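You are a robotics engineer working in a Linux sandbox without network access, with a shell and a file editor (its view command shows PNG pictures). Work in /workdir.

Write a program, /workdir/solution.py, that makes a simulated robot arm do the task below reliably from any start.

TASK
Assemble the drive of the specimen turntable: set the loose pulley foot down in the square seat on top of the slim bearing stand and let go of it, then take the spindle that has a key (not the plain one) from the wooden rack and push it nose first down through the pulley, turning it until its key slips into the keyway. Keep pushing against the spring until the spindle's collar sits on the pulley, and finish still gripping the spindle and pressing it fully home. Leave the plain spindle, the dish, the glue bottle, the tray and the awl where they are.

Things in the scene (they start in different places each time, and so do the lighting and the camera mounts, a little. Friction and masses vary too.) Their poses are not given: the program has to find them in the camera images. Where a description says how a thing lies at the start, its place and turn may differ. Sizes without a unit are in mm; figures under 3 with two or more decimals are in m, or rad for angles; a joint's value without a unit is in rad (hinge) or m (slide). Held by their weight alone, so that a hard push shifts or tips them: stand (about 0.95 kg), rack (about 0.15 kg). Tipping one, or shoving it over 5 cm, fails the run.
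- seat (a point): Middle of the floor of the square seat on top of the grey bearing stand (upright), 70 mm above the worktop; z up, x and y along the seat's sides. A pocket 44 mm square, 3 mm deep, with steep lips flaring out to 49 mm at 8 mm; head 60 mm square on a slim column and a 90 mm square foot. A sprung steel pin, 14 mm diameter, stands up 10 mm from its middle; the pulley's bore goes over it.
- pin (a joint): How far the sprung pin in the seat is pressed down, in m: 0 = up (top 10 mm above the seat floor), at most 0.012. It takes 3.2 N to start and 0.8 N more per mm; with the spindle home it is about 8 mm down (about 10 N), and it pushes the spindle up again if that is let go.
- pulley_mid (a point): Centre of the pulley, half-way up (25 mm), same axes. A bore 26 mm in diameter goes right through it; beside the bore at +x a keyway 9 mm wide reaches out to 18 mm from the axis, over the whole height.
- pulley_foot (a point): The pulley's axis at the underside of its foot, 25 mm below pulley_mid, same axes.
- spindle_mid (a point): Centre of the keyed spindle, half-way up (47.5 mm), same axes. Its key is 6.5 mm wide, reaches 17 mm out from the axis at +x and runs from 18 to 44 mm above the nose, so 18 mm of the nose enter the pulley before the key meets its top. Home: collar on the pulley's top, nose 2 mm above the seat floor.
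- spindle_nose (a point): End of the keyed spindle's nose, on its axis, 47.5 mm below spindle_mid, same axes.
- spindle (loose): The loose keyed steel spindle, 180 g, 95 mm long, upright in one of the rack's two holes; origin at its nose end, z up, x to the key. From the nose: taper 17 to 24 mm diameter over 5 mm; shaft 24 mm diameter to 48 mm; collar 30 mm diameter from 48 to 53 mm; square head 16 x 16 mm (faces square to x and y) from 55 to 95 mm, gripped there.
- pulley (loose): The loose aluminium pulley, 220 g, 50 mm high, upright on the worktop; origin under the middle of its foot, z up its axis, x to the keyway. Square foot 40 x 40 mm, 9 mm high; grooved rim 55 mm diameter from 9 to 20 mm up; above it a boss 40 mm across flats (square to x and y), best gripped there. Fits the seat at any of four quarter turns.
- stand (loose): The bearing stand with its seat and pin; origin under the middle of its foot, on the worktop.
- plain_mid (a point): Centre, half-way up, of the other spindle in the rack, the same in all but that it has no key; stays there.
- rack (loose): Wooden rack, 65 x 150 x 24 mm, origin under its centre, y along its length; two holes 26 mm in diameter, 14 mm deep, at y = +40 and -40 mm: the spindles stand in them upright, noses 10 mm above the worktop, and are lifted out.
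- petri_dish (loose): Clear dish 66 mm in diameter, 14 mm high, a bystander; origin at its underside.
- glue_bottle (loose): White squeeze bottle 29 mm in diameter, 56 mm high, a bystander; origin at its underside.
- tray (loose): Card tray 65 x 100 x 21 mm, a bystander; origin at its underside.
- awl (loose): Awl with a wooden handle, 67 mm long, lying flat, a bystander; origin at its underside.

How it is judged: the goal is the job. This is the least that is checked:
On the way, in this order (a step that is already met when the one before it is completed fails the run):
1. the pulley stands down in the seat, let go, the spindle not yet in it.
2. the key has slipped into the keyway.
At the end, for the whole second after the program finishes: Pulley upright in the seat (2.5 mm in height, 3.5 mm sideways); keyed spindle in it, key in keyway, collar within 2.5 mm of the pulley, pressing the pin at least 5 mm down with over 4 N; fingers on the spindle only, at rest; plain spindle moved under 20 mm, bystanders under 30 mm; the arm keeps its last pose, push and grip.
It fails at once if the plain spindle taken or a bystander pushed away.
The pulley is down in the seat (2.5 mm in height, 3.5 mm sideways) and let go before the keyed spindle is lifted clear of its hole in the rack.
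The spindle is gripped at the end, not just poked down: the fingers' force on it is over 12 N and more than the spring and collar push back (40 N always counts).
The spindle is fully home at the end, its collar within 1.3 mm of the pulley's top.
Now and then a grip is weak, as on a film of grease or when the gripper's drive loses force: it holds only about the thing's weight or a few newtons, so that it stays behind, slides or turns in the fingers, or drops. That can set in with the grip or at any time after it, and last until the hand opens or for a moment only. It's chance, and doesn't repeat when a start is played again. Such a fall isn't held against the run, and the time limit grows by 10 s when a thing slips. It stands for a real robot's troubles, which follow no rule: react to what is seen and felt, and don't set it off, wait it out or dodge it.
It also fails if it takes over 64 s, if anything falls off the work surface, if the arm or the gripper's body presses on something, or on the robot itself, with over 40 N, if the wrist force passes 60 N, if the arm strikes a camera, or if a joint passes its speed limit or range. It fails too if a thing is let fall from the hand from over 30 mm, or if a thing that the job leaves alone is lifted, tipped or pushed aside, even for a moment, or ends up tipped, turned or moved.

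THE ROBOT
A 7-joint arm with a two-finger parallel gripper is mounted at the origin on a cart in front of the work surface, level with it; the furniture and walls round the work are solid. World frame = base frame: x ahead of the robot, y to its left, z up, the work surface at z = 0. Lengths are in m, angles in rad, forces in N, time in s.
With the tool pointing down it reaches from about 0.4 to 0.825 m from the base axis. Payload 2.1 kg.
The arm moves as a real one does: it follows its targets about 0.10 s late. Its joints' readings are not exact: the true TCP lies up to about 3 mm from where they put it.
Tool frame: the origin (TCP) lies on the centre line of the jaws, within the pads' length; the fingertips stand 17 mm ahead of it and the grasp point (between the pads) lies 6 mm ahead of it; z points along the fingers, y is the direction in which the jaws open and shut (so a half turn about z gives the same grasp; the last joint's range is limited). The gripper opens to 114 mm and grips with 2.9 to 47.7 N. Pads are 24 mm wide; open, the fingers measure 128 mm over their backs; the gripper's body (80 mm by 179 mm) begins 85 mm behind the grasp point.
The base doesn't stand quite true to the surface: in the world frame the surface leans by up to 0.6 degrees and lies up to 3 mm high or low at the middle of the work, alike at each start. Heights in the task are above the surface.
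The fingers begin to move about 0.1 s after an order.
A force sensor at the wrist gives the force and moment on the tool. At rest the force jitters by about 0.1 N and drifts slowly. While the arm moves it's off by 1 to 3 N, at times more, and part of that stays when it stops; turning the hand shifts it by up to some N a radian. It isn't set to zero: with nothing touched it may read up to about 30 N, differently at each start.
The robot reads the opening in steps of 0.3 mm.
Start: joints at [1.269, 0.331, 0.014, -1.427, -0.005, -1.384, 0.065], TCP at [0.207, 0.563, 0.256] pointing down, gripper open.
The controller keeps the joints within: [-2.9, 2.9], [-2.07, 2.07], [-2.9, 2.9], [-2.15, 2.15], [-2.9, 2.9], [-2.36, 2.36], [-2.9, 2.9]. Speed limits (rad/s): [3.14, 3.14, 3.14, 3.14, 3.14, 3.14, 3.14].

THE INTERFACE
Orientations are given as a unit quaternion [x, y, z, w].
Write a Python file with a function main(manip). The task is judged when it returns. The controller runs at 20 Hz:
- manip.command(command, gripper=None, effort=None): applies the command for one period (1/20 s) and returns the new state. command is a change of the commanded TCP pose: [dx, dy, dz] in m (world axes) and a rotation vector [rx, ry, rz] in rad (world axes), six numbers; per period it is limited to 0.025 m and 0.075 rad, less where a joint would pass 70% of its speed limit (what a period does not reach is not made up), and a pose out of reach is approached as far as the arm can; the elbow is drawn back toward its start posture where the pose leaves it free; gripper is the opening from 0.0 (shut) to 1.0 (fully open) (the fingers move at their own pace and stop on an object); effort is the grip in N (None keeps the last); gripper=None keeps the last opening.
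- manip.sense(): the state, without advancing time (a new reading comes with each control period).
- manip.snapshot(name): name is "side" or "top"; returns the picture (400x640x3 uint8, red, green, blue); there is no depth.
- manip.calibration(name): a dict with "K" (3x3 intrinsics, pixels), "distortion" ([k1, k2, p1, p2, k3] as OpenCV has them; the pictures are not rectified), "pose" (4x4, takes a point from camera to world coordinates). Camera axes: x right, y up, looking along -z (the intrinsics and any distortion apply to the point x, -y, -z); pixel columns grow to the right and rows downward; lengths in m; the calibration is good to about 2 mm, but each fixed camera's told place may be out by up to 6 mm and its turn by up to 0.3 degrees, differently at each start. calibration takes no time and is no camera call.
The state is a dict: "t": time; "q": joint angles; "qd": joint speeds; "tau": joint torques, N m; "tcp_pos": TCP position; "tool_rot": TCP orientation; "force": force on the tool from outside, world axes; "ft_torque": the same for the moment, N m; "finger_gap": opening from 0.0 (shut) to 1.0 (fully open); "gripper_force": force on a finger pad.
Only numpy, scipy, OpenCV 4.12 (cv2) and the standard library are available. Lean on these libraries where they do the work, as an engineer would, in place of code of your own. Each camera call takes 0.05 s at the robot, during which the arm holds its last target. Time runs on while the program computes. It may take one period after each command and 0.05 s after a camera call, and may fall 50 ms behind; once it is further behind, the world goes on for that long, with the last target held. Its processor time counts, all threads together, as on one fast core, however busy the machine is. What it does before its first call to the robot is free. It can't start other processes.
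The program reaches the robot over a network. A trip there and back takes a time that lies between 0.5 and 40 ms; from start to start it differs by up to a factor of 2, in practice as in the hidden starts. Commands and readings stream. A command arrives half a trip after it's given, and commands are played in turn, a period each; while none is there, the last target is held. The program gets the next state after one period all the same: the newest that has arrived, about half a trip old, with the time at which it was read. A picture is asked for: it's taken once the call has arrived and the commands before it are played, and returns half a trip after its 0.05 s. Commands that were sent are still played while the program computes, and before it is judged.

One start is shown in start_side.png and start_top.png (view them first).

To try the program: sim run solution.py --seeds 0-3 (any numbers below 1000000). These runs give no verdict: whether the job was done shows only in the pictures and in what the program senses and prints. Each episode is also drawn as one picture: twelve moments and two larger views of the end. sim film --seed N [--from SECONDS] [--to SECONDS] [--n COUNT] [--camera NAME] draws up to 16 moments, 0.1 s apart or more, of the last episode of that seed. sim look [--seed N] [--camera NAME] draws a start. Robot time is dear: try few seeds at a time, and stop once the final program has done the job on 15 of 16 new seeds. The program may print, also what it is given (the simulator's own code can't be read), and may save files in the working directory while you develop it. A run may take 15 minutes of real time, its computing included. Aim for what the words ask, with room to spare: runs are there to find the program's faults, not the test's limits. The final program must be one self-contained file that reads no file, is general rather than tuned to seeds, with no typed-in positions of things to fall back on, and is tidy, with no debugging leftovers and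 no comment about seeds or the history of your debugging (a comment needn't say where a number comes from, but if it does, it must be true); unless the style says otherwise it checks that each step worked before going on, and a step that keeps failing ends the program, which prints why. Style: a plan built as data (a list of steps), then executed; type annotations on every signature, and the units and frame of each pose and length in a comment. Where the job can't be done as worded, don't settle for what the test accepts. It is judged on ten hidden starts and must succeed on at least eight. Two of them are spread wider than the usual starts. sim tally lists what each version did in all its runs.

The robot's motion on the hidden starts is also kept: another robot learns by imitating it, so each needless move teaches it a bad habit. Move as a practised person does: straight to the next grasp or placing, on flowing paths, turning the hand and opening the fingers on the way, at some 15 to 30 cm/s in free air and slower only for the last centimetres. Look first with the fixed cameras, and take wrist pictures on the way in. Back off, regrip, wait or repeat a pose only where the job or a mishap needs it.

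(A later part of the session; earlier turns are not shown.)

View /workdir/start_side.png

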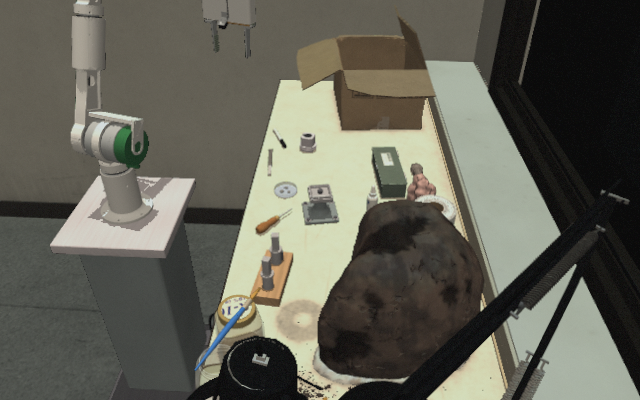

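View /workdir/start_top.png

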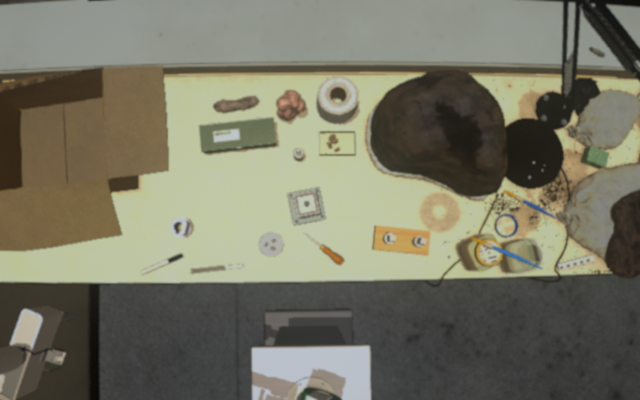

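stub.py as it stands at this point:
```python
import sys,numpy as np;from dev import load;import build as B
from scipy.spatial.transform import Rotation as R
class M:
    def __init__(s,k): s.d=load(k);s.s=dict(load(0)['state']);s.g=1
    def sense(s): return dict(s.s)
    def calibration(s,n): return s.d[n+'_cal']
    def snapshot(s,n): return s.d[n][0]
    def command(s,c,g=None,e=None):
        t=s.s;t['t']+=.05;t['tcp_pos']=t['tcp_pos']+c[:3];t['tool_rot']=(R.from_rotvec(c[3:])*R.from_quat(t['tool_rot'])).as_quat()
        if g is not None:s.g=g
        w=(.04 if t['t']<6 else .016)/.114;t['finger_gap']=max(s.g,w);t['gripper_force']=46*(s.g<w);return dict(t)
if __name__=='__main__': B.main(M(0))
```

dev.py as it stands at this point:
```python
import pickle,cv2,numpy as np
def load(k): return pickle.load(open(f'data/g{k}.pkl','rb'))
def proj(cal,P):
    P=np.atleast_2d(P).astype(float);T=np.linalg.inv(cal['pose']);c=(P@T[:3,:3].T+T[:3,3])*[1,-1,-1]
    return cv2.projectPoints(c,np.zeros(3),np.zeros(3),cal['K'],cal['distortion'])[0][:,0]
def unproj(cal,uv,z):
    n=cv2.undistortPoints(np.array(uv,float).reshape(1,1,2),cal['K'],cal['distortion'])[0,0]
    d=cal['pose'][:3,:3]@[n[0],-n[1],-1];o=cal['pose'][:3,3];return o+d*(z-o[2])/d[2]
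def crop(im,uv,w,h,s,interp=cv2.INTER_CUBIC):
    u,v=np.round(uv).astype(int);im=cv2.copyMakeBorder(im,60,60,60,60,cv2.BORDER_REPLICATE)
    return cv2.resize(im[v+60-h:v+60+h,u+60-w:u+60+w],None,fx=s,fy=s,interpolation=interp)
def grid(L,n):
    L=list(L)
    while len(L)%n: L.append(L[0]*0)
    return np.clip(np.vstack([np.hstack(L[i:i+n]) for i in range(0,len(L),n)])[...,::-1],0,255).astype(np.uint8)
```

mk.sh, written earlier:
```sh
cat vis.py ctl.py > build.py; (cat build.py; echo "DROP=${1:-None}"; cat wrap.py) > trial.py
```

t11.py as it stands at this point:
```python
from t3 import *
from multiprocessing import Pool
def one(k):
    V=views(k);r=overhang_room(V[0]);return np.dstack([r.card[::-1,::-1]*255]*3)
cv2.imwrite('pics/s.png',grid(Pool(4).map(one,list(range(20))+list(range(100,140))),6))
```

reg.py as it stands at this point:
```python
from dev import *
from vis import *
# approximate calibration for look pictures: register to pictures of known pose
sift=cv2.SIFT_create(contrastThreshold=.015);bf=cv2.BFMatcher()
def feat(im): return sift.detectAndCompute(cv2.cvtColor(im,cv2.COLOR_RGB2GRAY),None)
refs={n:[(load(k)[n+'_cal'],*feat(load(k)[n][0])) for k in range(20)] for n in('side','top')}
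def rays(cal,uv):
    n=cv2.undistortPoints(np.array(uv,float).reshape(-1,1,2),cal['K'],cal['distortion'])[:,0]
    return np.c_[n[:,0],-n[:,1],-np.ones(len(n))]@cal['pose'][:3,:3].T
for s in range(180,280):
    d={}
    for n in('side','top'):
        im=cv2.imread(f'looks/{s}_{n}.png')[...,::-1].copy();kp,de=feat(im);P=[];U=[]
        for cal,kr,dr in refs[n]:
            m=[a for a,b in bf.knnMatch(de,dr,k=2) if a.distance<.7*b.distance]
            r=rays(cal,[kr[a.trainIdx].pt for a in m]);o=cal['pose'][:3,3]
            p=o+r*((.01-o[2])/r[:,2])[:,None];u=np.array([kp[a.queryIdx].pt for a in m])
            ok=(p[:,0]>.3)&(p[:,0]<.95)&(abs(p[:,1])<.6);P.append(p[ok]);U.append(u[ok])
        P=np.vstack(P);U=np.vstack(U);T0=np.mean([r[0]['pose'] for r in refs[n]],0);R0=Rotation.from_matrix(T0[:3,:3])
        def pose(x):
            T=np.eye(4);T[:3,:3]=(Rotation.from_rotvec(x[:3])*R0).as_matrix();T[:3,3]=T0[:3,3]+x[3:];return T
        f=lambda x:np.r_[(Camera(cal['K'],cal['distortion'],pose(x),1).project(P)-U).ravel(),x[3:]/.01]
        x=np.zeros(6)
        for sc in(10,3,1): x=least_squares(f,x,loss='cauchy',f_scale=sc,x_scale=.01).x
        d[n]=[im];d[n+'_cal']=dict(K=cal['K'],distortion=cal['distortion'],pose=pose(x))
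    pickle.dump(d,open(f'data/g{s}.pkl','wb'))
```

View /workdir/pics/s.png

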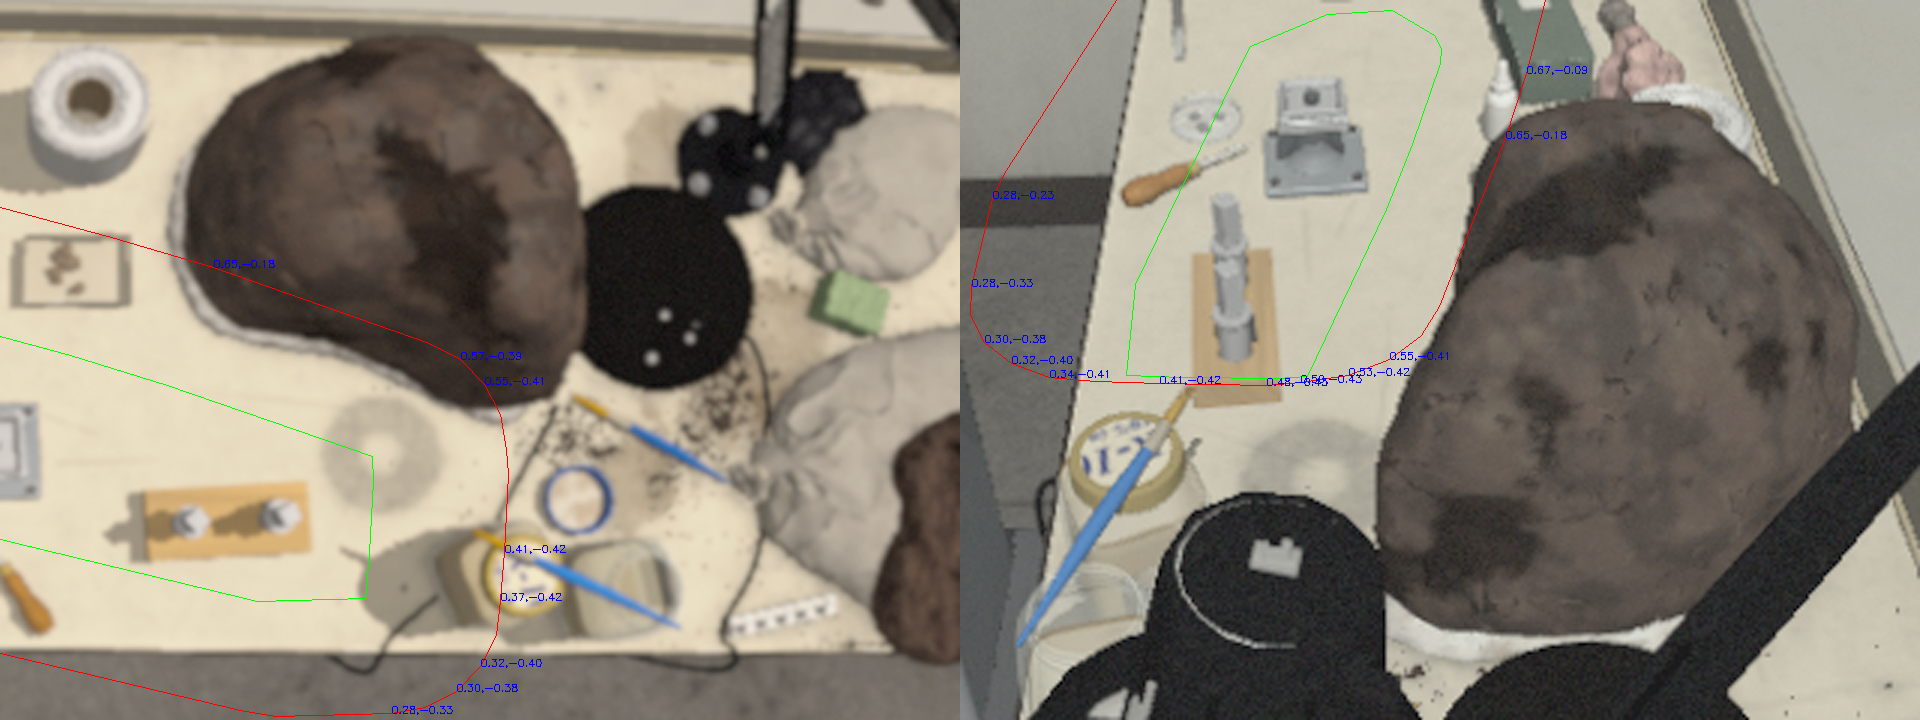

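```bash
cd /workdir && sh mk.sh; grep -v 'print(.DBG' build.py > solution.py; awk 'length>108{print FNR": "length": "$0}' solution.py; python -m pyflakes solution.py; grep -n -i 'seed\|DBG\|overhang' solution.py; sed -n '/moving the arm/,/def lean/p' solution.py; sed -n '/^class Part/,/def grip/p' solution.py
```

```text
600:    Its flaps overhang the work area. All within their convex outline counts as solid at their height,
# ---------------------------------------------------------------- moving the arm

PERIOD = 0.05      # s
GRIP = 46.0        # N
QUARTERS = np.arange(-2, 3) * QUARTER
WRIST_RANGE = 2.5  # rad that the hand's yaw may differ from its bearing from the base
WRIST_REACH = (0.415, 0.80)  # m from the base axis
SENSOR_BACK = 0.20  # m from the TCP to the force sensor
WRIST_BACK = 0.50  # m from the TCP's goal to the wrist, when the hand is drawn back along its axis
# Outline of the gripper's body, its bracket included (tool frame, m), and of the room it sweeps
# when the hand moves along its own axis.
HAND = np.vstack([at(np.column_stack([np.full(7, x), np.linspace(-y, y, 7)]), z)
                  for x, y in ((0.024, 0.09), (0.0, 0.09), (-0.024, 0.09), (-0.057, 0.035))
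                  for z in np.arange(-0.079, -0.3, -0.02)])


class Mishap(Exception):
    """A step did not work; `resume` names the step to go on from, if there is one."""

    def __init__(self, why: str, resume: str | None = None) -> None:
        super().__init__(why)
        self.resume = resume


@dataclass(frozen=True)
class Clearance:
    """How a path leaves or nears one of its ends."""
    height: float = 0.0    # world, m: while the TCP is lower than this,
    stray: float = 1.0     # m: it keeps this near the upright line through that end,
    slanted: bool = False  # or near the hand's own axis there


def pointing_down(yaw: float, tilt: float) -> Rotation:
    """Tool orientation in the world: fingers down, tool x at `yaw` (rad) from world x.

    The hand leans towards tool x by `tilt` (rad), which leaves its pads upright."""
    return Rotation.from_euler("xyz", [np.pi, tilt, yaw])


def bearing(point: Array) -> float:
    """The direction (rad from world x) of a world point (m) from the robot's base."""
    return float(np.arctan2(point[1], point[0]))


def slant(yaw: float, tilt: float) -> Array:
    """The shift in world x, y per unit of height along the axis of a hand at `yaw`, `tilt` (rad)."""
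    return np.tan(tilt) * turn(yaw)[:, 0]


def ease(u: Array) -> Array:
    """Smooth progress from 0 to 1 for a level move or a turn."""
    u = np.clip(u, 0, 1)
    return u * u * (3 - 2 * u)


def ease_gently(u: Array) -> Array:
    """Minimum-jerk progress from 0 to 1, for leaving or nearing a part."""
    u = np.clip(u, 0, 1)
    return u ** 3 * (10 - 15 * u + 6 * u * u)


def time_share(profile: Callable[[Array], Array], done: float, whole: float) -> float:
    """The share of a move's time after which `done` of its `whole` length (m) is covered."""
    u = np.linspace(0, 1, 50)
    return float(np.interp(done / max(whole, 1e-6), profile(u), u))


class Arm:
    """Streams TCP goals (world, m; yaw and tilt in rad, see pointing_down) to the robot."""

    def __init__(self, manip: Any) -> None:
        self.manip = manip
        self.state = manip.sense()
        self.goal = self.tcp  # world, m
        self.yaw = float(np.arctan2(*self.rotation.as_matrix()[1::-1, 0]))  # world, rad
        self.tilt = 0.0       # rad
        self.sent, self.sent_rotation = self.tcp, self.rotation  # the pose commanded (world, m)
        # The arm settles a little off its commands; the trims (world, m and rad) make up for it.
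        self.trim, self.turn_trim = np.zeros(3), np.zeros(3)
        self.wrenches: list[Array] = []      # tool frame: force (N) and moment (N m) at the sensor
        self.wrench_zero = np.zeros((2, 3))  # likewise
        self.touched = 0.0                   # world, m: the TCP's height when the present load set in

    @property
    def tcp(self) -> Array:
        """TCP position as read (world, m)."""
        return np.array(self.state["tcp_pos"])

    @property
    def rotation(self) -> Rotation:
        """Tool orientation as read (tool to world)."""
        return Rotation.from_quat(self.state["tool_rot"])

    @property
    def opening(self) -> float:
        """Gap between the pads (m)."""
        return self.state["finger_gap"] * FULL_OPENING

    @property
    def grips_firmly(self) -> bool:
        return self.state["gripper_force"] > 0.88 * GRIP

    @property
    def force(self) -> Array:
        """Force on the tool (world, N) since `zero_force`."""
        return self.wrench(2)[0]

    def wrench(self, periods: int) -> Array:
        """Force (N) and moment (N m) in world axes since `zero_force`, over the last `periods`."""
        return self.rotation.apply(np.mean(self.wrenches[-periods:], axis=0) - self.wrench_zero)

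    def contact_side(self, point: Array) -> Array:
        """A level direction (world x, y) from `point` (world, m) to where the tool is borne up."""
        force, moment = self.wrench(3)
        moment = moment - np.cross(point - self.tcp + self.rotation.apply([0, 0, SENSOR_BACK]), force)
        return np.array([-moment[1], moment[0]])

    def zero_force(self, axes: int = 3) -> None:
        """Take the wrist's reading along the first `axes` tool axes as zero."""
        self.wrench_zero[:, :axes] = np.mean(self.wrenches[-3:], axis=0)[:, :axes]
        self.touched = self.tcp[2]

    def step(self, goal: Array | None = None, yaw: float | None = None,
             opening: float | None = None, boost: float = 0.0) -> None:
        """Command one period: `goal` (world, m), `yaw` (rad), `opening` (m); None keeps the last.

        The shoulder and elbow stick as a lift begins, which would swing the hand 4 mm inward:
        `boost` (0 to 1) leads them by that much."""
        self.goal = self.goal if goal is None else np.array(goal)
        self.yaw = self.yaw if yaw is None else yaw
        x, y = self.goal[:2] / np.linalg.norm(self.goal[:2])
        lead, pitch = boost * np.array([[0.0035 * x, 0.0035 * y, 0.004], [0.007 * y, -0.007 * x, 0]])
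        move = np.clip(self.goal + self.trim + lead - self.sent, -0.018, 0.018)
        wanted = Rotation.from_rotvec(self.turn_trim + pitch) * pointing_down(self.yaw, self.tilt)
        swing = (wanted * self.sent_rotation.inv()).as_rotvec()
        swing *= min(1.0, 0.074 / max(np.linalg.norm(swing), 1e-9))
        self.sent, self.sent_rotation = self.sent + move, Rotation.from_rotvec(swing) * self.sent_rotation
        self.state = self.manip.command(np.r_[move, swing],
                                        None if opening is None else opening / FULL_OPENING, GRIP)
        self.wrenches.append(self.rotation.inv().apply([self.state["force"], self.state["ft_torque"]]))

    def wait(self, periods: int) -> None:
        for _ in range(periods):
            self.step()

    def offset(self) -> tuple[Array, Array]:
        """The move (m) and the rotation vector (rad) in the world from the hand to its goal."""
        return self.goal - self.tcp, (pointing_down(self.yaw, self.tilt) * self.rotation.inv()).as_rotvec()

    def retrim(self, gain: float) -> None:
        """With the hand at rest in free air: take out a share of its offset from the goal."""
        move, swing = self.offset()
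        self.trim += gain * move
        self.turn_trim += gain * swing

    def settle(self) -> None:
        """Let the hand arrive, and make up for motion that the controller has cut short, if any."""
        self.wait(2)
        if np.any(np.linalg.norm(self.offset(), axis=1) > (0.012, 0.05)):
            self.wait(4)
            self.retrim(1.0)
            self.wait(10)

    def glide(self, goal: Array, seconds: float, opening: float | None = None) -> None:
        """Move straight to `goal` (world, m), the jaws going to `opening` (m)."""
        start, count = self.goal, round(seconds / PERIOD)
        for share in ease_gently(np.arange(1, count + 1) / count):
            self.step(start + share * (goal - start), opening=opening)

    def travel(self, goal: Array, yaw: float, tilt: float, leave: Clearance, arrive: Clearance,
               opening: float | None = None, cruise: float = 0.0,
               watch: Callable[[], bool] = lambda: False) -> None:
        """Arc up, across and down to `goal` (world, m), `yaw` and `tilt` (rad) and `opening` (m).

        The arc peaks at TCP height `cruise` (world, m) or more. `watch` is called every period;
        once it returns True the hand comes no further down."""
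        start, start_yaw, start_tilt = self.goal, self.yaw, self.tilt
        leaving, arriving = leave.slanted * slant(start_yaw, start_tilt), arrive.slanted * slant(yaw, tilt)
        peak = max(cruise, start[2], goal[2], leave.height + 0.008, arrive.height + 0.008)
        rise, fall = peak - start[2], peak - goal[2]
        across = np.linalg.norm(goal[:2] + fall * arriving - start[:2] - rise * leaving)
        rise_time, fall_time = 0.45 + rise / 0.19, 0.45 + fall / 0.2
        # The last joint also undoes the base's swing, and works harder when the hand leans.
        twist = abs(yaw - start_yaw - bearing(goal) + bearing(start))
        twist *= 1 + 1.3 * max(abs(tilt), abs(start_tilt))
        across_time = max(0.3 + across / 0.24, np.hypot(yaw - start_yaw, tilt - start_tilt) / 0.95,
                          twist / 1.15)
        across_start = max(0.0, rise_time * time_share(ease_gently, leave.height - start[2], rise)
                           - across_time * time_share(ease, leave.stray, across))
        fall_start = max(across_start + across_time * time_share(ease, across - arrive.stray, across)
                         - fall_time * time_share(ease_gently, peak - arrive.height, fall),
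                         across_start + across_time - fall_time, rise_time * 0.8 * (rise > 0))
        fallen, stay_up = 0.0, False
        for t in np.arange(PERIOD, fall_start + fall_time + PERIOD, PERIOD):
            share = ease((t - across_start) / across_time)
            fallen = fallen if stay_up else fall * ease_gently((t - fall_start) / fall_time)
            z = start[2] + rise * ease_gently(t / rise_time) - fallen
            xy = ((1 - share) * (start[:2] + (z - start[2]) * leaving)
                  + share * (goal[:2] + (z - goal[2]) * arriving))
            self.tilt = start_tilt + share * (tilt - start_tilt)
            self.step(np.r_[xy, z], start_yaw + share * (yaw - start_yaw), opening if share > 0.2 else None,
                      np.interp(t, (0, 0.1, 0.4, 0.8), (0, 1, 0.6, 0)) * (rise > 0.02))
            stay_up = watch() or stay_up

    def lean(self, speed: float, push: float) -> float:
class Part:
    """How a part is gripped."""
    name: str
    width: float    # m across the gripped flats
    opening: float  # m between the jaws when they are open for it
    grasp: float    # m from its base up to the TCP


PULLEY = Part("pulley", 0.040, 0.070, 0.024 + FINGERTIP)
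# The fingertips end just over the collar, which stops the spindle if it slides under the push.
SPINDLE = Part("spindle", 0.016, 0.040, 0.057 + FINGERTIP)
TILTS = np.radians(sorted(range(-40, 41, 4), key=abs))  # of the hand on the pulley, least first
CARTON_MARGIN = 0.018  # m
CARRY_HEIGHT = 0.106  # m above the worktop: a carried part clears the glue bottle's nozzle


class Job:
    """What is known of the scene, and the steps that act on it.

    Points and heights are in the world frame (m), yaws about world z (rad), unless noted."""

    # Set as the steps go by:
    stand: Sequence[Fit]
    rack: Sequence[Fit]
    spindle: Sequence[Fit]
    room: Callable[[Array], float]  # see carton_room
    key_yaw: float                  # world, rad: the key before the spindle is taken
    key_doubts: list[float]         # rad: what key_yaw may be out by, likeliest first
    keyway_yaw: float               # world, rad: the keyway once the pulley is seated
    pick_yaw: float                 # world, rad: the hand as it takes the pulley,
    place_yaw: float                # as it seats the pulley,
    insert_yaw: float               # and as it inserts the spindle
    tilt: float                     # rad: the hand's lean while it holds the pulley
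    origin: Array                   # world, m: the TCP where the held part was gripped
    bore: Array                     # world, m: middle of the seated pulley's top

    def __init__(self, manip: Any) -> None:
        self.manip = manip
        self.arm = Arm(manip)
        told = {name: manip.calibration(name) for name in ("top", "side")}
        self.cameras = {
            name: Camera(*(np.array(told[name][key]) for key in ("K", "distortion", "pose")), blur)
            for name, blur in (("top", 0.85), ("side", 0.6))}
        self.survey = Survey(list(self.cameras.values()))
        self.part = PULLEY        # the part being handled
        self.base = 0.0           # m: height of its base above the worktop where it stands
        self.held = np.zeros(3)   # m, tool frame: from the TCP to its base
        self.slipped = False      # its grip has been weak since it was last closed

    # ------------------------------------------------------------ seeing and deciding

    def look(self) -> list[View]:
        """The top and the side view, taken now."""
        return [View(camera, self.manip.snapshot(name).astype(np.float32))
                for name, camera in self.cameras.items()]

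    def sight_hand(self, views: Sequence[View]) -> None:
        """Enter the hand, at rest since `views` were taken, in the survey."""
        self.survey.add_hand(views, self.arm.tcp, self.arm.rotation, self.arm.opening)

    def note(self, name: str, fits: Sequence[Fit], z: float) -> None:
        """Enter a part seen round height z (m above the worktop) in the survey."""
        self.survey.add_part(name, fits, z)
        self.survey.adjust()

    def find_parts(self) -> None:
        """Find stand, rack, pulley and keyed spindle, and choose how to turn the hand."""
        views = self.look()
        self.stand = find_stand(*views)
        self.rack = find_rack(self.stand)
        pulley = find_pulley(self.stand, [self.stand[0].pose[:2], *rack_holes(self.rack[0].pose)])
        if pulley is None:
            raise Mishap("the pulley is not to be seen", "find the parts")
        self.spindle, self.key_doubts = find_keyed_spindle(self.rack)
        self.survey.add_part("stand", self.stand, 0.05)
        self.survey.add_part("spindle", self.spindle, 0.07)
        self.note("pulley", pulley, 0.04)
        self.room = carton_room(views[0])
        self.key_yaw = mean_yaw(self.spindle)
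        self.choose_pulley_turns(mean_yaw(pulley))

    def room_at(self, tcp: Array, yaw: float, tilt: float) -> float:
        """Distance (m) from the carton of a hand at `tcp` (world, m), `yaw` and `tilt` (rad)."""
        return self.room(pointing_down(yaw, tilt).apply(HAND) + tcp)

    def strain(self, tcp: Array, yaw: float, tilt: float = 0.0) -> float:
        """Cost of a hand pose (world; m, rad): leaning, near the arm's limits, or too near the carton."""
        swing = abs(yaw - bearing(tcp))
        reach = np.linalg.norm(tcp[:2] + WRIST_BACK * np.sin(tilt) * turn(yaw)[:, 0])
        short = (abs(reach - np.clip(reach, *WRIST_REACH))
                 + max(CARTON_MARGIN - self.room_at(tcp, yaw, tilt), 0))
        return 100 * (swing > WRIST_RANGE) + max(swing - 1.5, 0) + 6 * abs(tilt) + 1000 * short

    def strains(self, name: str, z: float, yaws: Array, tilt: float = 0.0) -> Array:
        """`strain` at each of `yaws` (rad), the TCP on a part's axis z (m) above the worktop."""
        tcp = self.survey.point(name, z)
        return np.array([self.strain(tcp, yaw, tilt) for yaw in yaws])

    def spindle_turns(self, start: float, keyway_yaw: float) -> tuple[float, float, float]:
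        """Cost, and hand yaws (world, rad) to take and to insert the spindle, coming from `start`."""
        take = wrap(self.key_yaw, QUARTER) + QUARTERS
        insert = take + wrap(keyway_yaw - self.key_yaw)
        strain = (self.strains("spindle", RACK_FLOOR + SPINDLE.grasp, take)
                  + self.strains("stand", SEAT_FLOOR + SPINDLE.grasp, insert))
        return min(zip((take - start) ** 2 + (insert - take) ** 2 + strain, take, insert))

    def choose_pulley_turns(self, keyway_yaw: float) -> None:
        """Pick the quarter turns of the grasp and in the seat that turn the hand least over the job.

        The hand leans only if it must, to keep off the carton. `keyway_yaw` (world, rad) is that of
        the pulley where it stands."""
        picks, seats = (wrap(yaw, QUARTER) + QUARTERS for yaw in (keyway_yaw, self.stand[0].pose[2]))
        tcp = self.survey.point("pulley", self.base + PULLEY.grasp)
        grasps = []
        for pick in picks:
            tilts = TILTS if self.room_at(tcp, pick, 0.0) < CARTON_MARGIN else [0.0]
            grasps.append(min((self.strain(tcp, pick, tilt) + (pick - self.arm.yaw) ** 2, pick, tilt)
                              for tilt in tilts))
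        _, self.pick_yaw, self.place_yaw, self.tilt = min(
            (pick_cost + seat_cost + (seat - pick) ** 2
             + self.spindle_turns(seat, keyway_yaw + seat - pick)[0], pick, seat, tilt)
            for pick_cost, pick, tilt in sorted(grasps)[:3]
            for seat_cost, seat in zip(self.strains("stand", SEAT_FLOOR + PULLEY.grasp, seats, tilt), seats)
            if abs(seat - pick) < np.pi)
        self.keyway_yaw = keyway_yaw + self.place_yaw - self.pick_yaw

    def tcp_for(self, point: Array, yaw: float) -> Array:
        """The TCP position that puts the held part's base at `point` (world, m), at hand `yaw` (rad)."""
        return point - pointing_down(yaw, self.arm.tilt).apply(self.held)

    def height_for(self, depth: float) -> float:
        """The TCP height (world, m) with the held spindle's nose `depth` (m) below the pulley's top."""
        return self.bore[2] - depth + self.held[2]

    # ------------------------------------------------------------ handling either part

    def reach(self, yaw: float, tilt: float, leave: Clearance, arrive: Clearance, short: float) -> None:
        """Bring the open jaws round the part, `short` (m) high, then correct by sight of the hand.

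        `yaw` and `tilt` (world, rad) are the hand's there."""
        arm, part = self.arm, self.part
        grasp = self.base + part.grasp + 0.008 * abs(np.sin(tilt))  # a tilt lowers the pads' corners
        arm.travel(self.survey.point(part.name, grasp + short), yaw, tilt, leave, arrive, part.opening)
        arm.settle()
        views = self.look()
        arm.step()
        arm.retrim(1.0 if not self.survey.hands else 0.3)
        self.sight_hand(views)
        arm.glide(self.survey.point(part.name, grasp), 0.25, part.width + 0.012)

    def grip(self) -> None:
```

```bash
cd /workdir && sed -i 's/def lean(/def sink(/; s/\.lean(/.sink(/g; s/^CARTON_MARGIN = 0.018  # m$/CARTON_MARGIN = 0.018  # m that the hand keeps from the carton/; s/^WRIST_REACH = (0.415, 0.80)  # m from the base axis/WRIST_REACH = (0.415, 0.80)  # m from the base axis: where the wrist may be/' ctl.py && sh mk.sh; grep -v 'print(.DBG' build.py > solution.py; sim run solution.py --seeds 34-39 2>&1 | grep -v drawn
```

```text
seed 34: ran (17.69 s, 0.67 s of it while the program computed)
  peaks (forces smoothed over 0.04 s; joint_speed as a share of its limit): {'wrist_N': 14.56, 'joint_speed': 0.53}
  printed:
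    The spring gave 7.7 mm up to the stop; pushing with 16 N, gripping with 46 N.
    Done: the spindle is held fully home.
seed 35: ran (17.4 s, 1.12 s of it while the program computed)
  peaks (forces smoothed over 0.04 s; joint_speed as a share of its limit): {'wrist_N': 13.23, 'joint_speed': 0.35}
  printed:
    The spring gave 7.9 mm up to the stop; pushing with 13 N, gripping with 46 N.
    Done: the spindle is held fully home.
seed 36: ran (17.12 s, 0.96 s of it while the program computed)
  peaks (forces smoothed over 0.04 s; joint_speed as a share of its limit): {'wrist_N': 14.42, 'joint_speed': 0.17}
  printed:
    The spring gave 7.9 mm up to the stop; pushing with 14 N, gripping with 46 N.
    Done: the spindle is held fully home.
seed 37: ran (17.46 s, 0.93 s of it while the program computed)
  peaks (forces smoothed over 0.04 s; joint_speed as a share of its limit): {'wrist_N': 13.7, 'joint_speed': 0.42}
  printed:
    The spring gave 8.1 mm up to the stop; pushing with 14 N, gripping with 46 N.
    Done: the spindle is held fully home.
seed 38: ran (18.06 s, 1.64 s of it while the program computed)
  peaks (forces smoothed over 0.04 s; joint_speed as a share of its limit): {'wrist_N': 14.07, 'joint_speed': 0.38}
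  printed:
    The spring gave 8.1 mm up to the stop; pushing with 15 N, gripping with 46 N.
    Done: the spindle is held fully home.
seed 39: ran (16.59 s, 0.97 s of it while the program computed)
  peaks (forces smoothed over 0.04 s; joint_speed as a share of its limit): {'wrist_N': 14.46, 'joint_speed': 0.28}
  printed:
    The spring gave 7.5 mm up to the stop; pushing with 15 N, gripping with 46 N.
    Done: the spindle is held fully home.
6 run
```

```bash
cd /workdir && sim run solution.py --seeds 40-44 2>&1 | grep -v drawn
```

```text
seed 40: ran (18.86 s, 1.73 s of it while the program computed)
  peaks (forces smoothed over 0.04 s; joint_speed as a share of its limit): {'wrist_N': 13.96, 'joint_speed': 0.32}
  printed:
    The spring gave 7.8 mm up to the stop; pushing with 15 N, gripping with 46 N.
    Done: the spindle is held fully home.
seed 41: ran (18.47 s, 1.65 s of it while the program computed)
  peaks (forces smoothed over 0.04 s; joint_speed as a share of its limit): {'wrist_N': 14.23, 'joint_speed': 0.5}
  printed:
    The spring gave 7.7 mm up to the stop; pushing with 15 N, gripping with 46 N.
    Done: the spindle is held fully home.
seed 42: ran (18.34 s, 1.21 s of it while the program computed)
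  peaks (forces smoothed over 0.04 s; joint_speed as a share of its limit): {'wrist_N': 13.69, 'joint_speed': 0.55}
  printed:
    The spring gave 8.2 mm up to the stop; pushing with 14 N, gripping with 46 N.
    Done: the spindle is held fully home.
seed 43: ran (17.17 s, 1.5 s of it while the program computed)
  peaks (forces smoothed over 0.04 s; joint_speed as a share of its limit): {'wrist_N': 14.47, 'joint_speed': 0.55}
  printed:
    The spring gave 8.0 mm up to the stop; pushing with 16 N, gripping with 46 N.
    Done: the spindle is held fully home.
seed 44: ran (17.47 s, 1.65 s of it while the program computed)
  peaks (forces smoothed over 0.04 s; joint_speed as a share of its limit): {'wrist_N': 13.89, 'joint_speed': 0.35}
  printed:
    The spring gave 7.6 mm up to the stop; pushing with 15 N, gripping with 46 N.
    Done: the spindle is held fully home.
5 run
```

```bash
cd /workdir && sim run solution.py --seeds 45-49 2>&1 | grep -v drawn; sim tally | tail -9; python - <<'E'
import cv2,glob,os,numpy as np
A=[];B=[]
for s in range(34,50):
    f=max(glob.glob(f'/workdir/pics/film_*_{s}.png'),key=os.path.getmtime);im=cv2.imread(f)
    a=cv2.resize(im[675+110:675+350,600+200:600+360],None,fx=2.4,fy=2.4,interpolation=cv2.INTER_CUBIC);cv2.putText(a,str(s),(5,25),0,.9,(0,0,255),2);A.append(a)
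for i in(0,1):cv2.imwrite(f'/workdir/pics/e{i}.png',np.vstack([np.hstack(A[8*i+k:8*i+k+4]) for k in(0,4)]))
E
```

View /workdir/pics/e0.png

View /workdir/pics/e1.png

```text
seed 45: ran (16.47 s, 0.85 s of it while the program computed)
  peaks (forces smoothed over 0.04 s; joint_speed as a share of its limit): {'wrist_N': 14.46, 'joint_speed': 0.19}
  printed:
    The spring gave 7.7 mm up to the stop; pushing with 15 N, gripping with 46 N.
    Done: the spindle is held fully home.
seed 46: ran (17.67 s, 0.66 s of it while the program computed)
  peaks (forces smoothed over 0.04 s; joint_speed as a share of its limit): {'wrist_N': 14.85, 'joint_speed': 0.35}
  printed:
    The spring gave 7.9 mm up to the stop; pushing with 15 N, gripping with 46 N.
    Done: the spindle is held fully home.
seed 47: ran (17.88 s, 1.12 s of it while the program computed)
  peaks (forces smoothed over 0.04 s; joint_speed as a share of its limit): {'wrist_N': 14.46, 'joint_speed': 0.4}
  printed:
    The spring gave 7.9 mm up to the stop; pushing with 15 N, gripping with 46 N.
    Done: the spindle is held fully home.
seed 48: ran (17.92 s, 1.7 s of it while the program computed)
  peaks (forces smoothed over 0.04 s; joint_speed as a share of its limit): {'wrist_N': 16.22, 'joint_speed': 0.59}
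  printed:
    The spring gave 7.7 mm up to the stop; pushing with 16 N, gripping with 46 N.
    Done: the spindle is held fully home.
seed 49: ran (18.03 s, 1.17 s of it while the program computed)
  peaks (forces smoothed over 0.04 s; joint_speed as a share of its limit): {'wrist_N': 13.35, 'joint_speed': 0.36}
  printed:
    The spring gave 7.8 mm up to the stop; pushing with 14 N, gripping with 46 N.
    Done: the spindle is held fully home.
5 run
version 11, trial.py: 4 runs, on seeds 26-29; peak wrist force 15 N, highest fall 0 mm, largest shift of a thing to be left alone 0 mm
version 12, trial2.py: 4 runs, on seeds 26-29; peak wrist force 23 N, highest fall 25 mm, largest shift of a thing to be left alone 42 mm
version 13, trial2.py: 3 runs, on seeds 26,28-29; peak wrist force 20 N, highest fall 23 mm, largest shift of a thing to be left alone 0 mm
version 14, solution.py: 4 runs, on seeds 30-33; peak wrist force 44 N, highest fall 0 mm, largest shift of a thing to be left alone 1 mm
version 15, probe3.py: 1 runs, on seeds 31; peak wrist force 15 N, highest fall 0 mm, largest shift of a thing to be left alone 0 mm
version 16, trial.py: 4 runs, on seeds 30,105,157,164; peak wrist force 20 N, highest fall 20 mm, largest shift of a thing to be left alone 0 mm
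version 17, trial2.py: 3 runs, on seeds 30,105,164; peak wrist force 14 N, highest fall 0 mm, largest shift of a thing to be left alone 1 mm
version 18, trial2.py: 2 runs, on seeds 30,164; peak wrist force 14 N, highest fall 0 mm, largest shift of a thing to be left alone 0 mm
version 19, solution.py as it stands: 16 runs, on seeds 34-49; peak wrist force 16 N, highest fall 0 mm, largest shift of a thing to be left alone 253 mm
```

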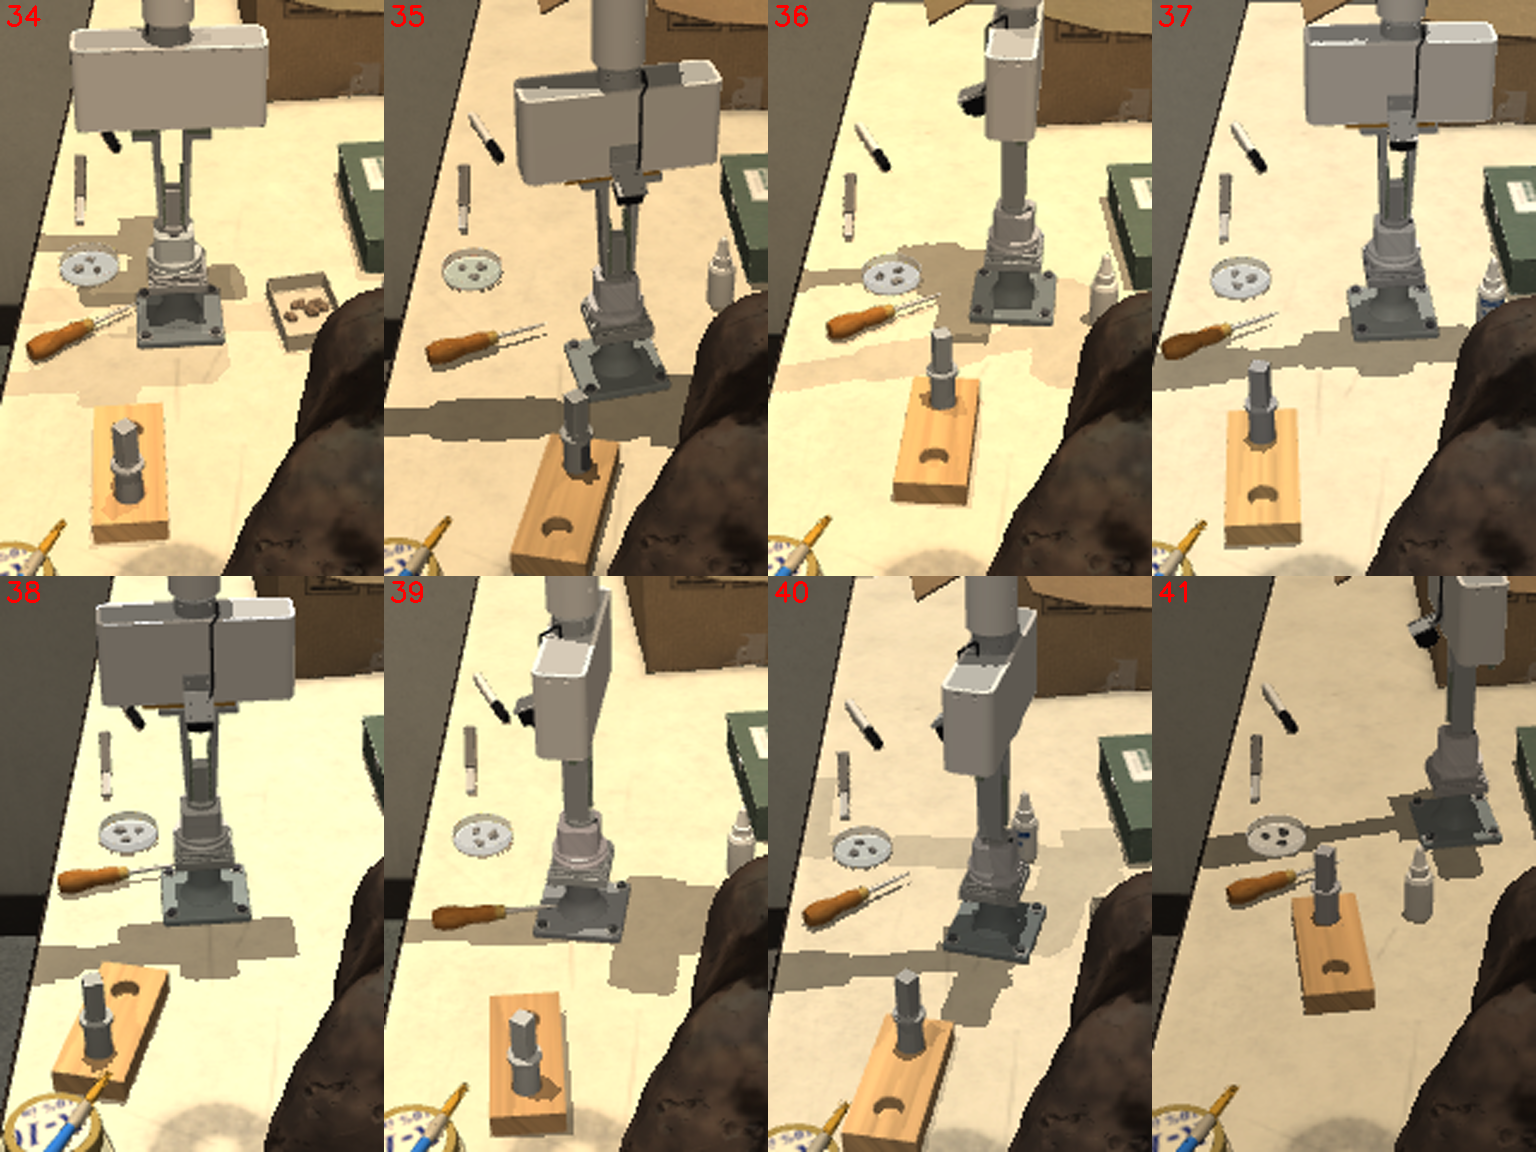

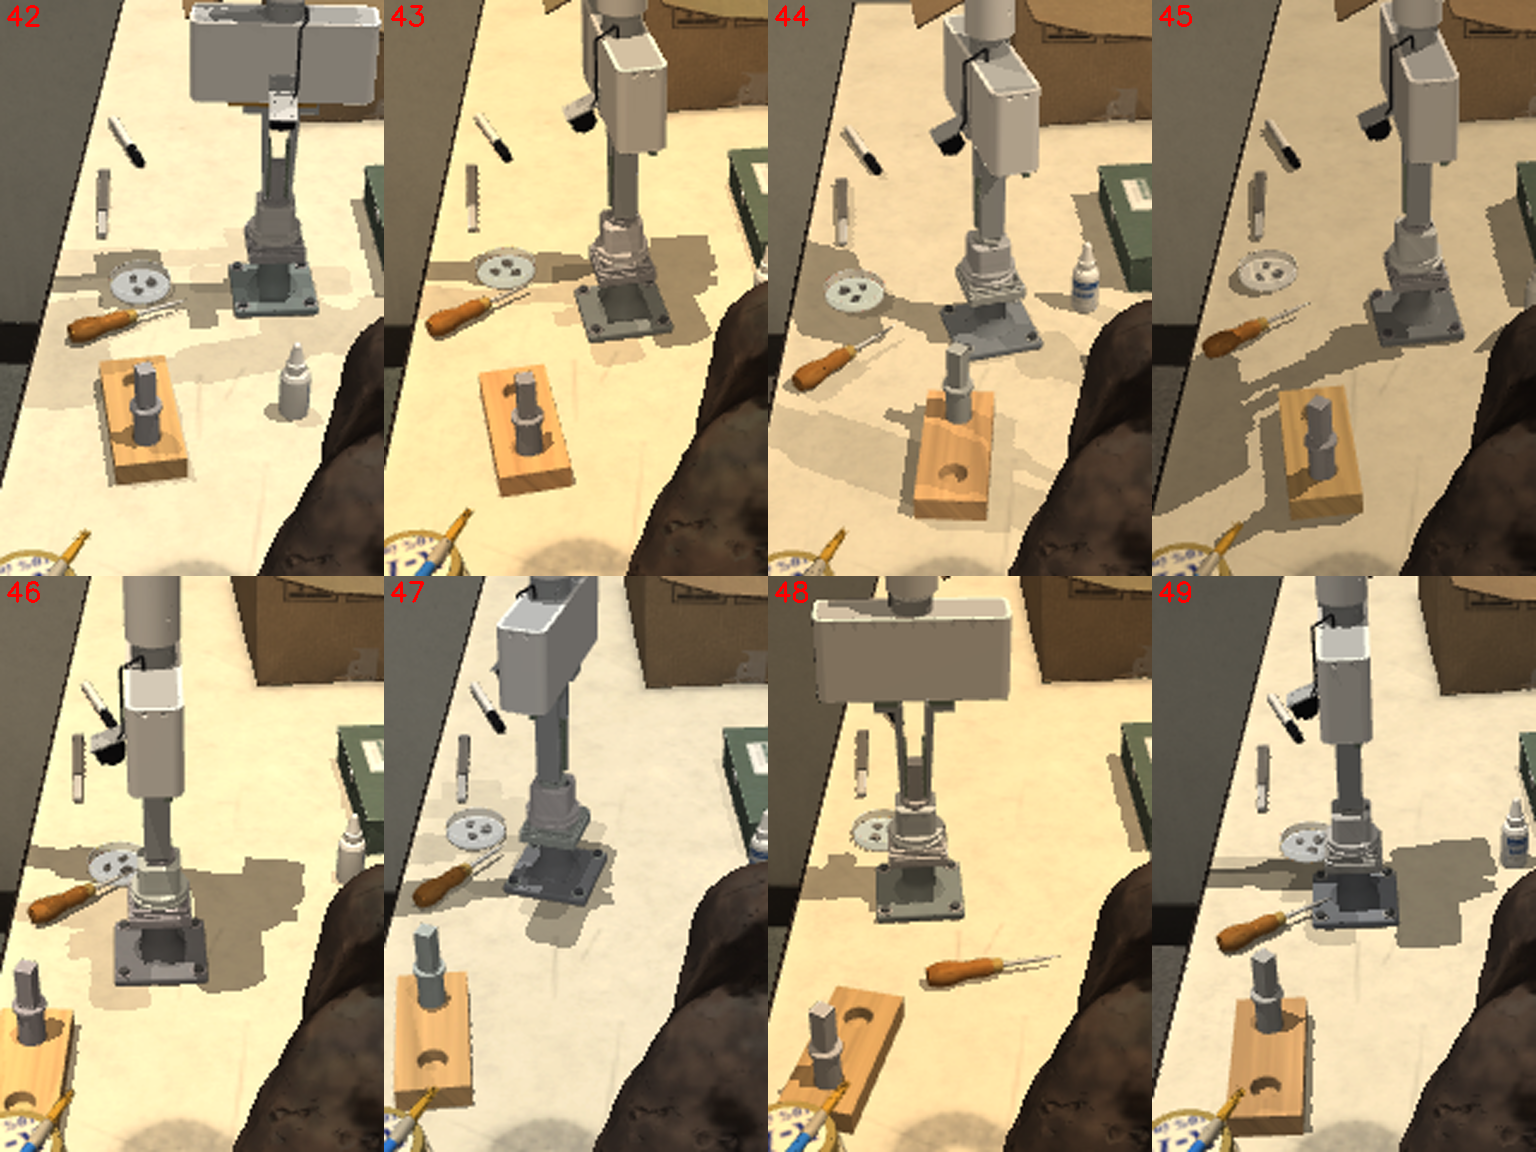

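```bash
cd /workdir && export OMP_NUM_THREADS=1; for s in $(seq 34 49); do for c in side top; do p=$(sim look --seed $s --camera $c | awk '{print $2}'); cp $p looks/${s}_$c.png; done; done; sed 's/range(180,280)/range(34,50)/' reg.py > reg30.py && python reg30.py; cat > t25.py <<'E'
import stub,build as B,sys
from dev import *
A=[]
for k in map(int,sys.argv[1:]):
    print(k);j=B.Job(stub.M(k));j.find_parts()
    ims=[]
    for f,w,h in zip(j.rack,(30,22),(18,42)):
        c=f.view.camera.project(np.r_[f.pose[:2],.05])[0];ims.append(cv2.resize(crop(f.view.image,c,w,h,8),(352,int(352*h/w))))
    im=np.vstack(ims);im=(255*(im.clip(0,255)/255)**.8).astype(np.uint8);cv2.putText(im,str(k),(5,25),0,.9,(255,0,0),2);A.append(im)
cv2.imwrite('pics/s.png',grid(A[:5],min(5,len(A))))
E
python t25.py 35 210 212 151 242 34 $(seq 36 49) | grep -v pulley | paste - -
```

View /workdir/pics/s.png

```text
35	DBG key [(-30, 0, -58), (55, 1, -56), (60, 0, 122)] 86 -48
210	DBG key [(-5, 0, -29), (-2, 1, 66), (8, 0, 61)] 3 -42
212	DBG key [(-1, 1, 44), (2, 0, -20), (11, 0, 70)] 3 30
151	DBG key [(-9, 1, 51), (6, 0, -34), (20, 0, 56)] 15 38
242	DBG key [(10, 0, -31), (37, 1, -57), (49, 0, 59)] 26 -25
34	DBG key [(-23, 0, 54), (16, 0, -44), (42, 1, -49)] 65 49
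36	DBG key [(-94, 1, -26), (40, 0, 109), (53, 1, 72)] 134 -23
37	DBG key [(-57, 1, -20), (32, 1, 70), (40, 0, -99)] 98 -26
38	DBG key [(-70, 0, -2), (56, 0, 88), (58, 1, 105)] 128 11
39	DBG key [(-91, 0, 2), (41, 1, 63), (44, 0, -88)] 132 -2
40	DBG key [(-136, 1, -26), (28, 1, 56), (38, 0, 53)] 174 -15
41	DBG key [(-23, 1, 54), (16, 0, -23), (26, 0, 67)] 39 44
42	DBG key [(-13, 0, -14), (42, 0, 76), (47, 1, 112)] 60 -26
43	DBG key [(-10, 0, -36), (18, 0, 54), (48, 1, 105)] 59 -48
44	DBG key [(-69, 1, -46), (23, 1, 44), (48, 0, 60)] 117 -43
45	DBG key [(-60, 0, 3), (17, 1, 67), (39, 0, 93)] 77 -7
46	DBG key [(-78, 1, 24), (37, 0, 69), (57, 1, 114)] 115 24
47	DBG key [(-109, 1, 3), (35, 0, 74), (44, 0, -106)] 145 -6
48	DBG key [(-72, 0, -25), (44, 0, 73), (46, 1, 65)] 118 -13
49	DBG key [(-36, 1, 11), (32, 0, 139), (37, 0, 57)] 68 7
```

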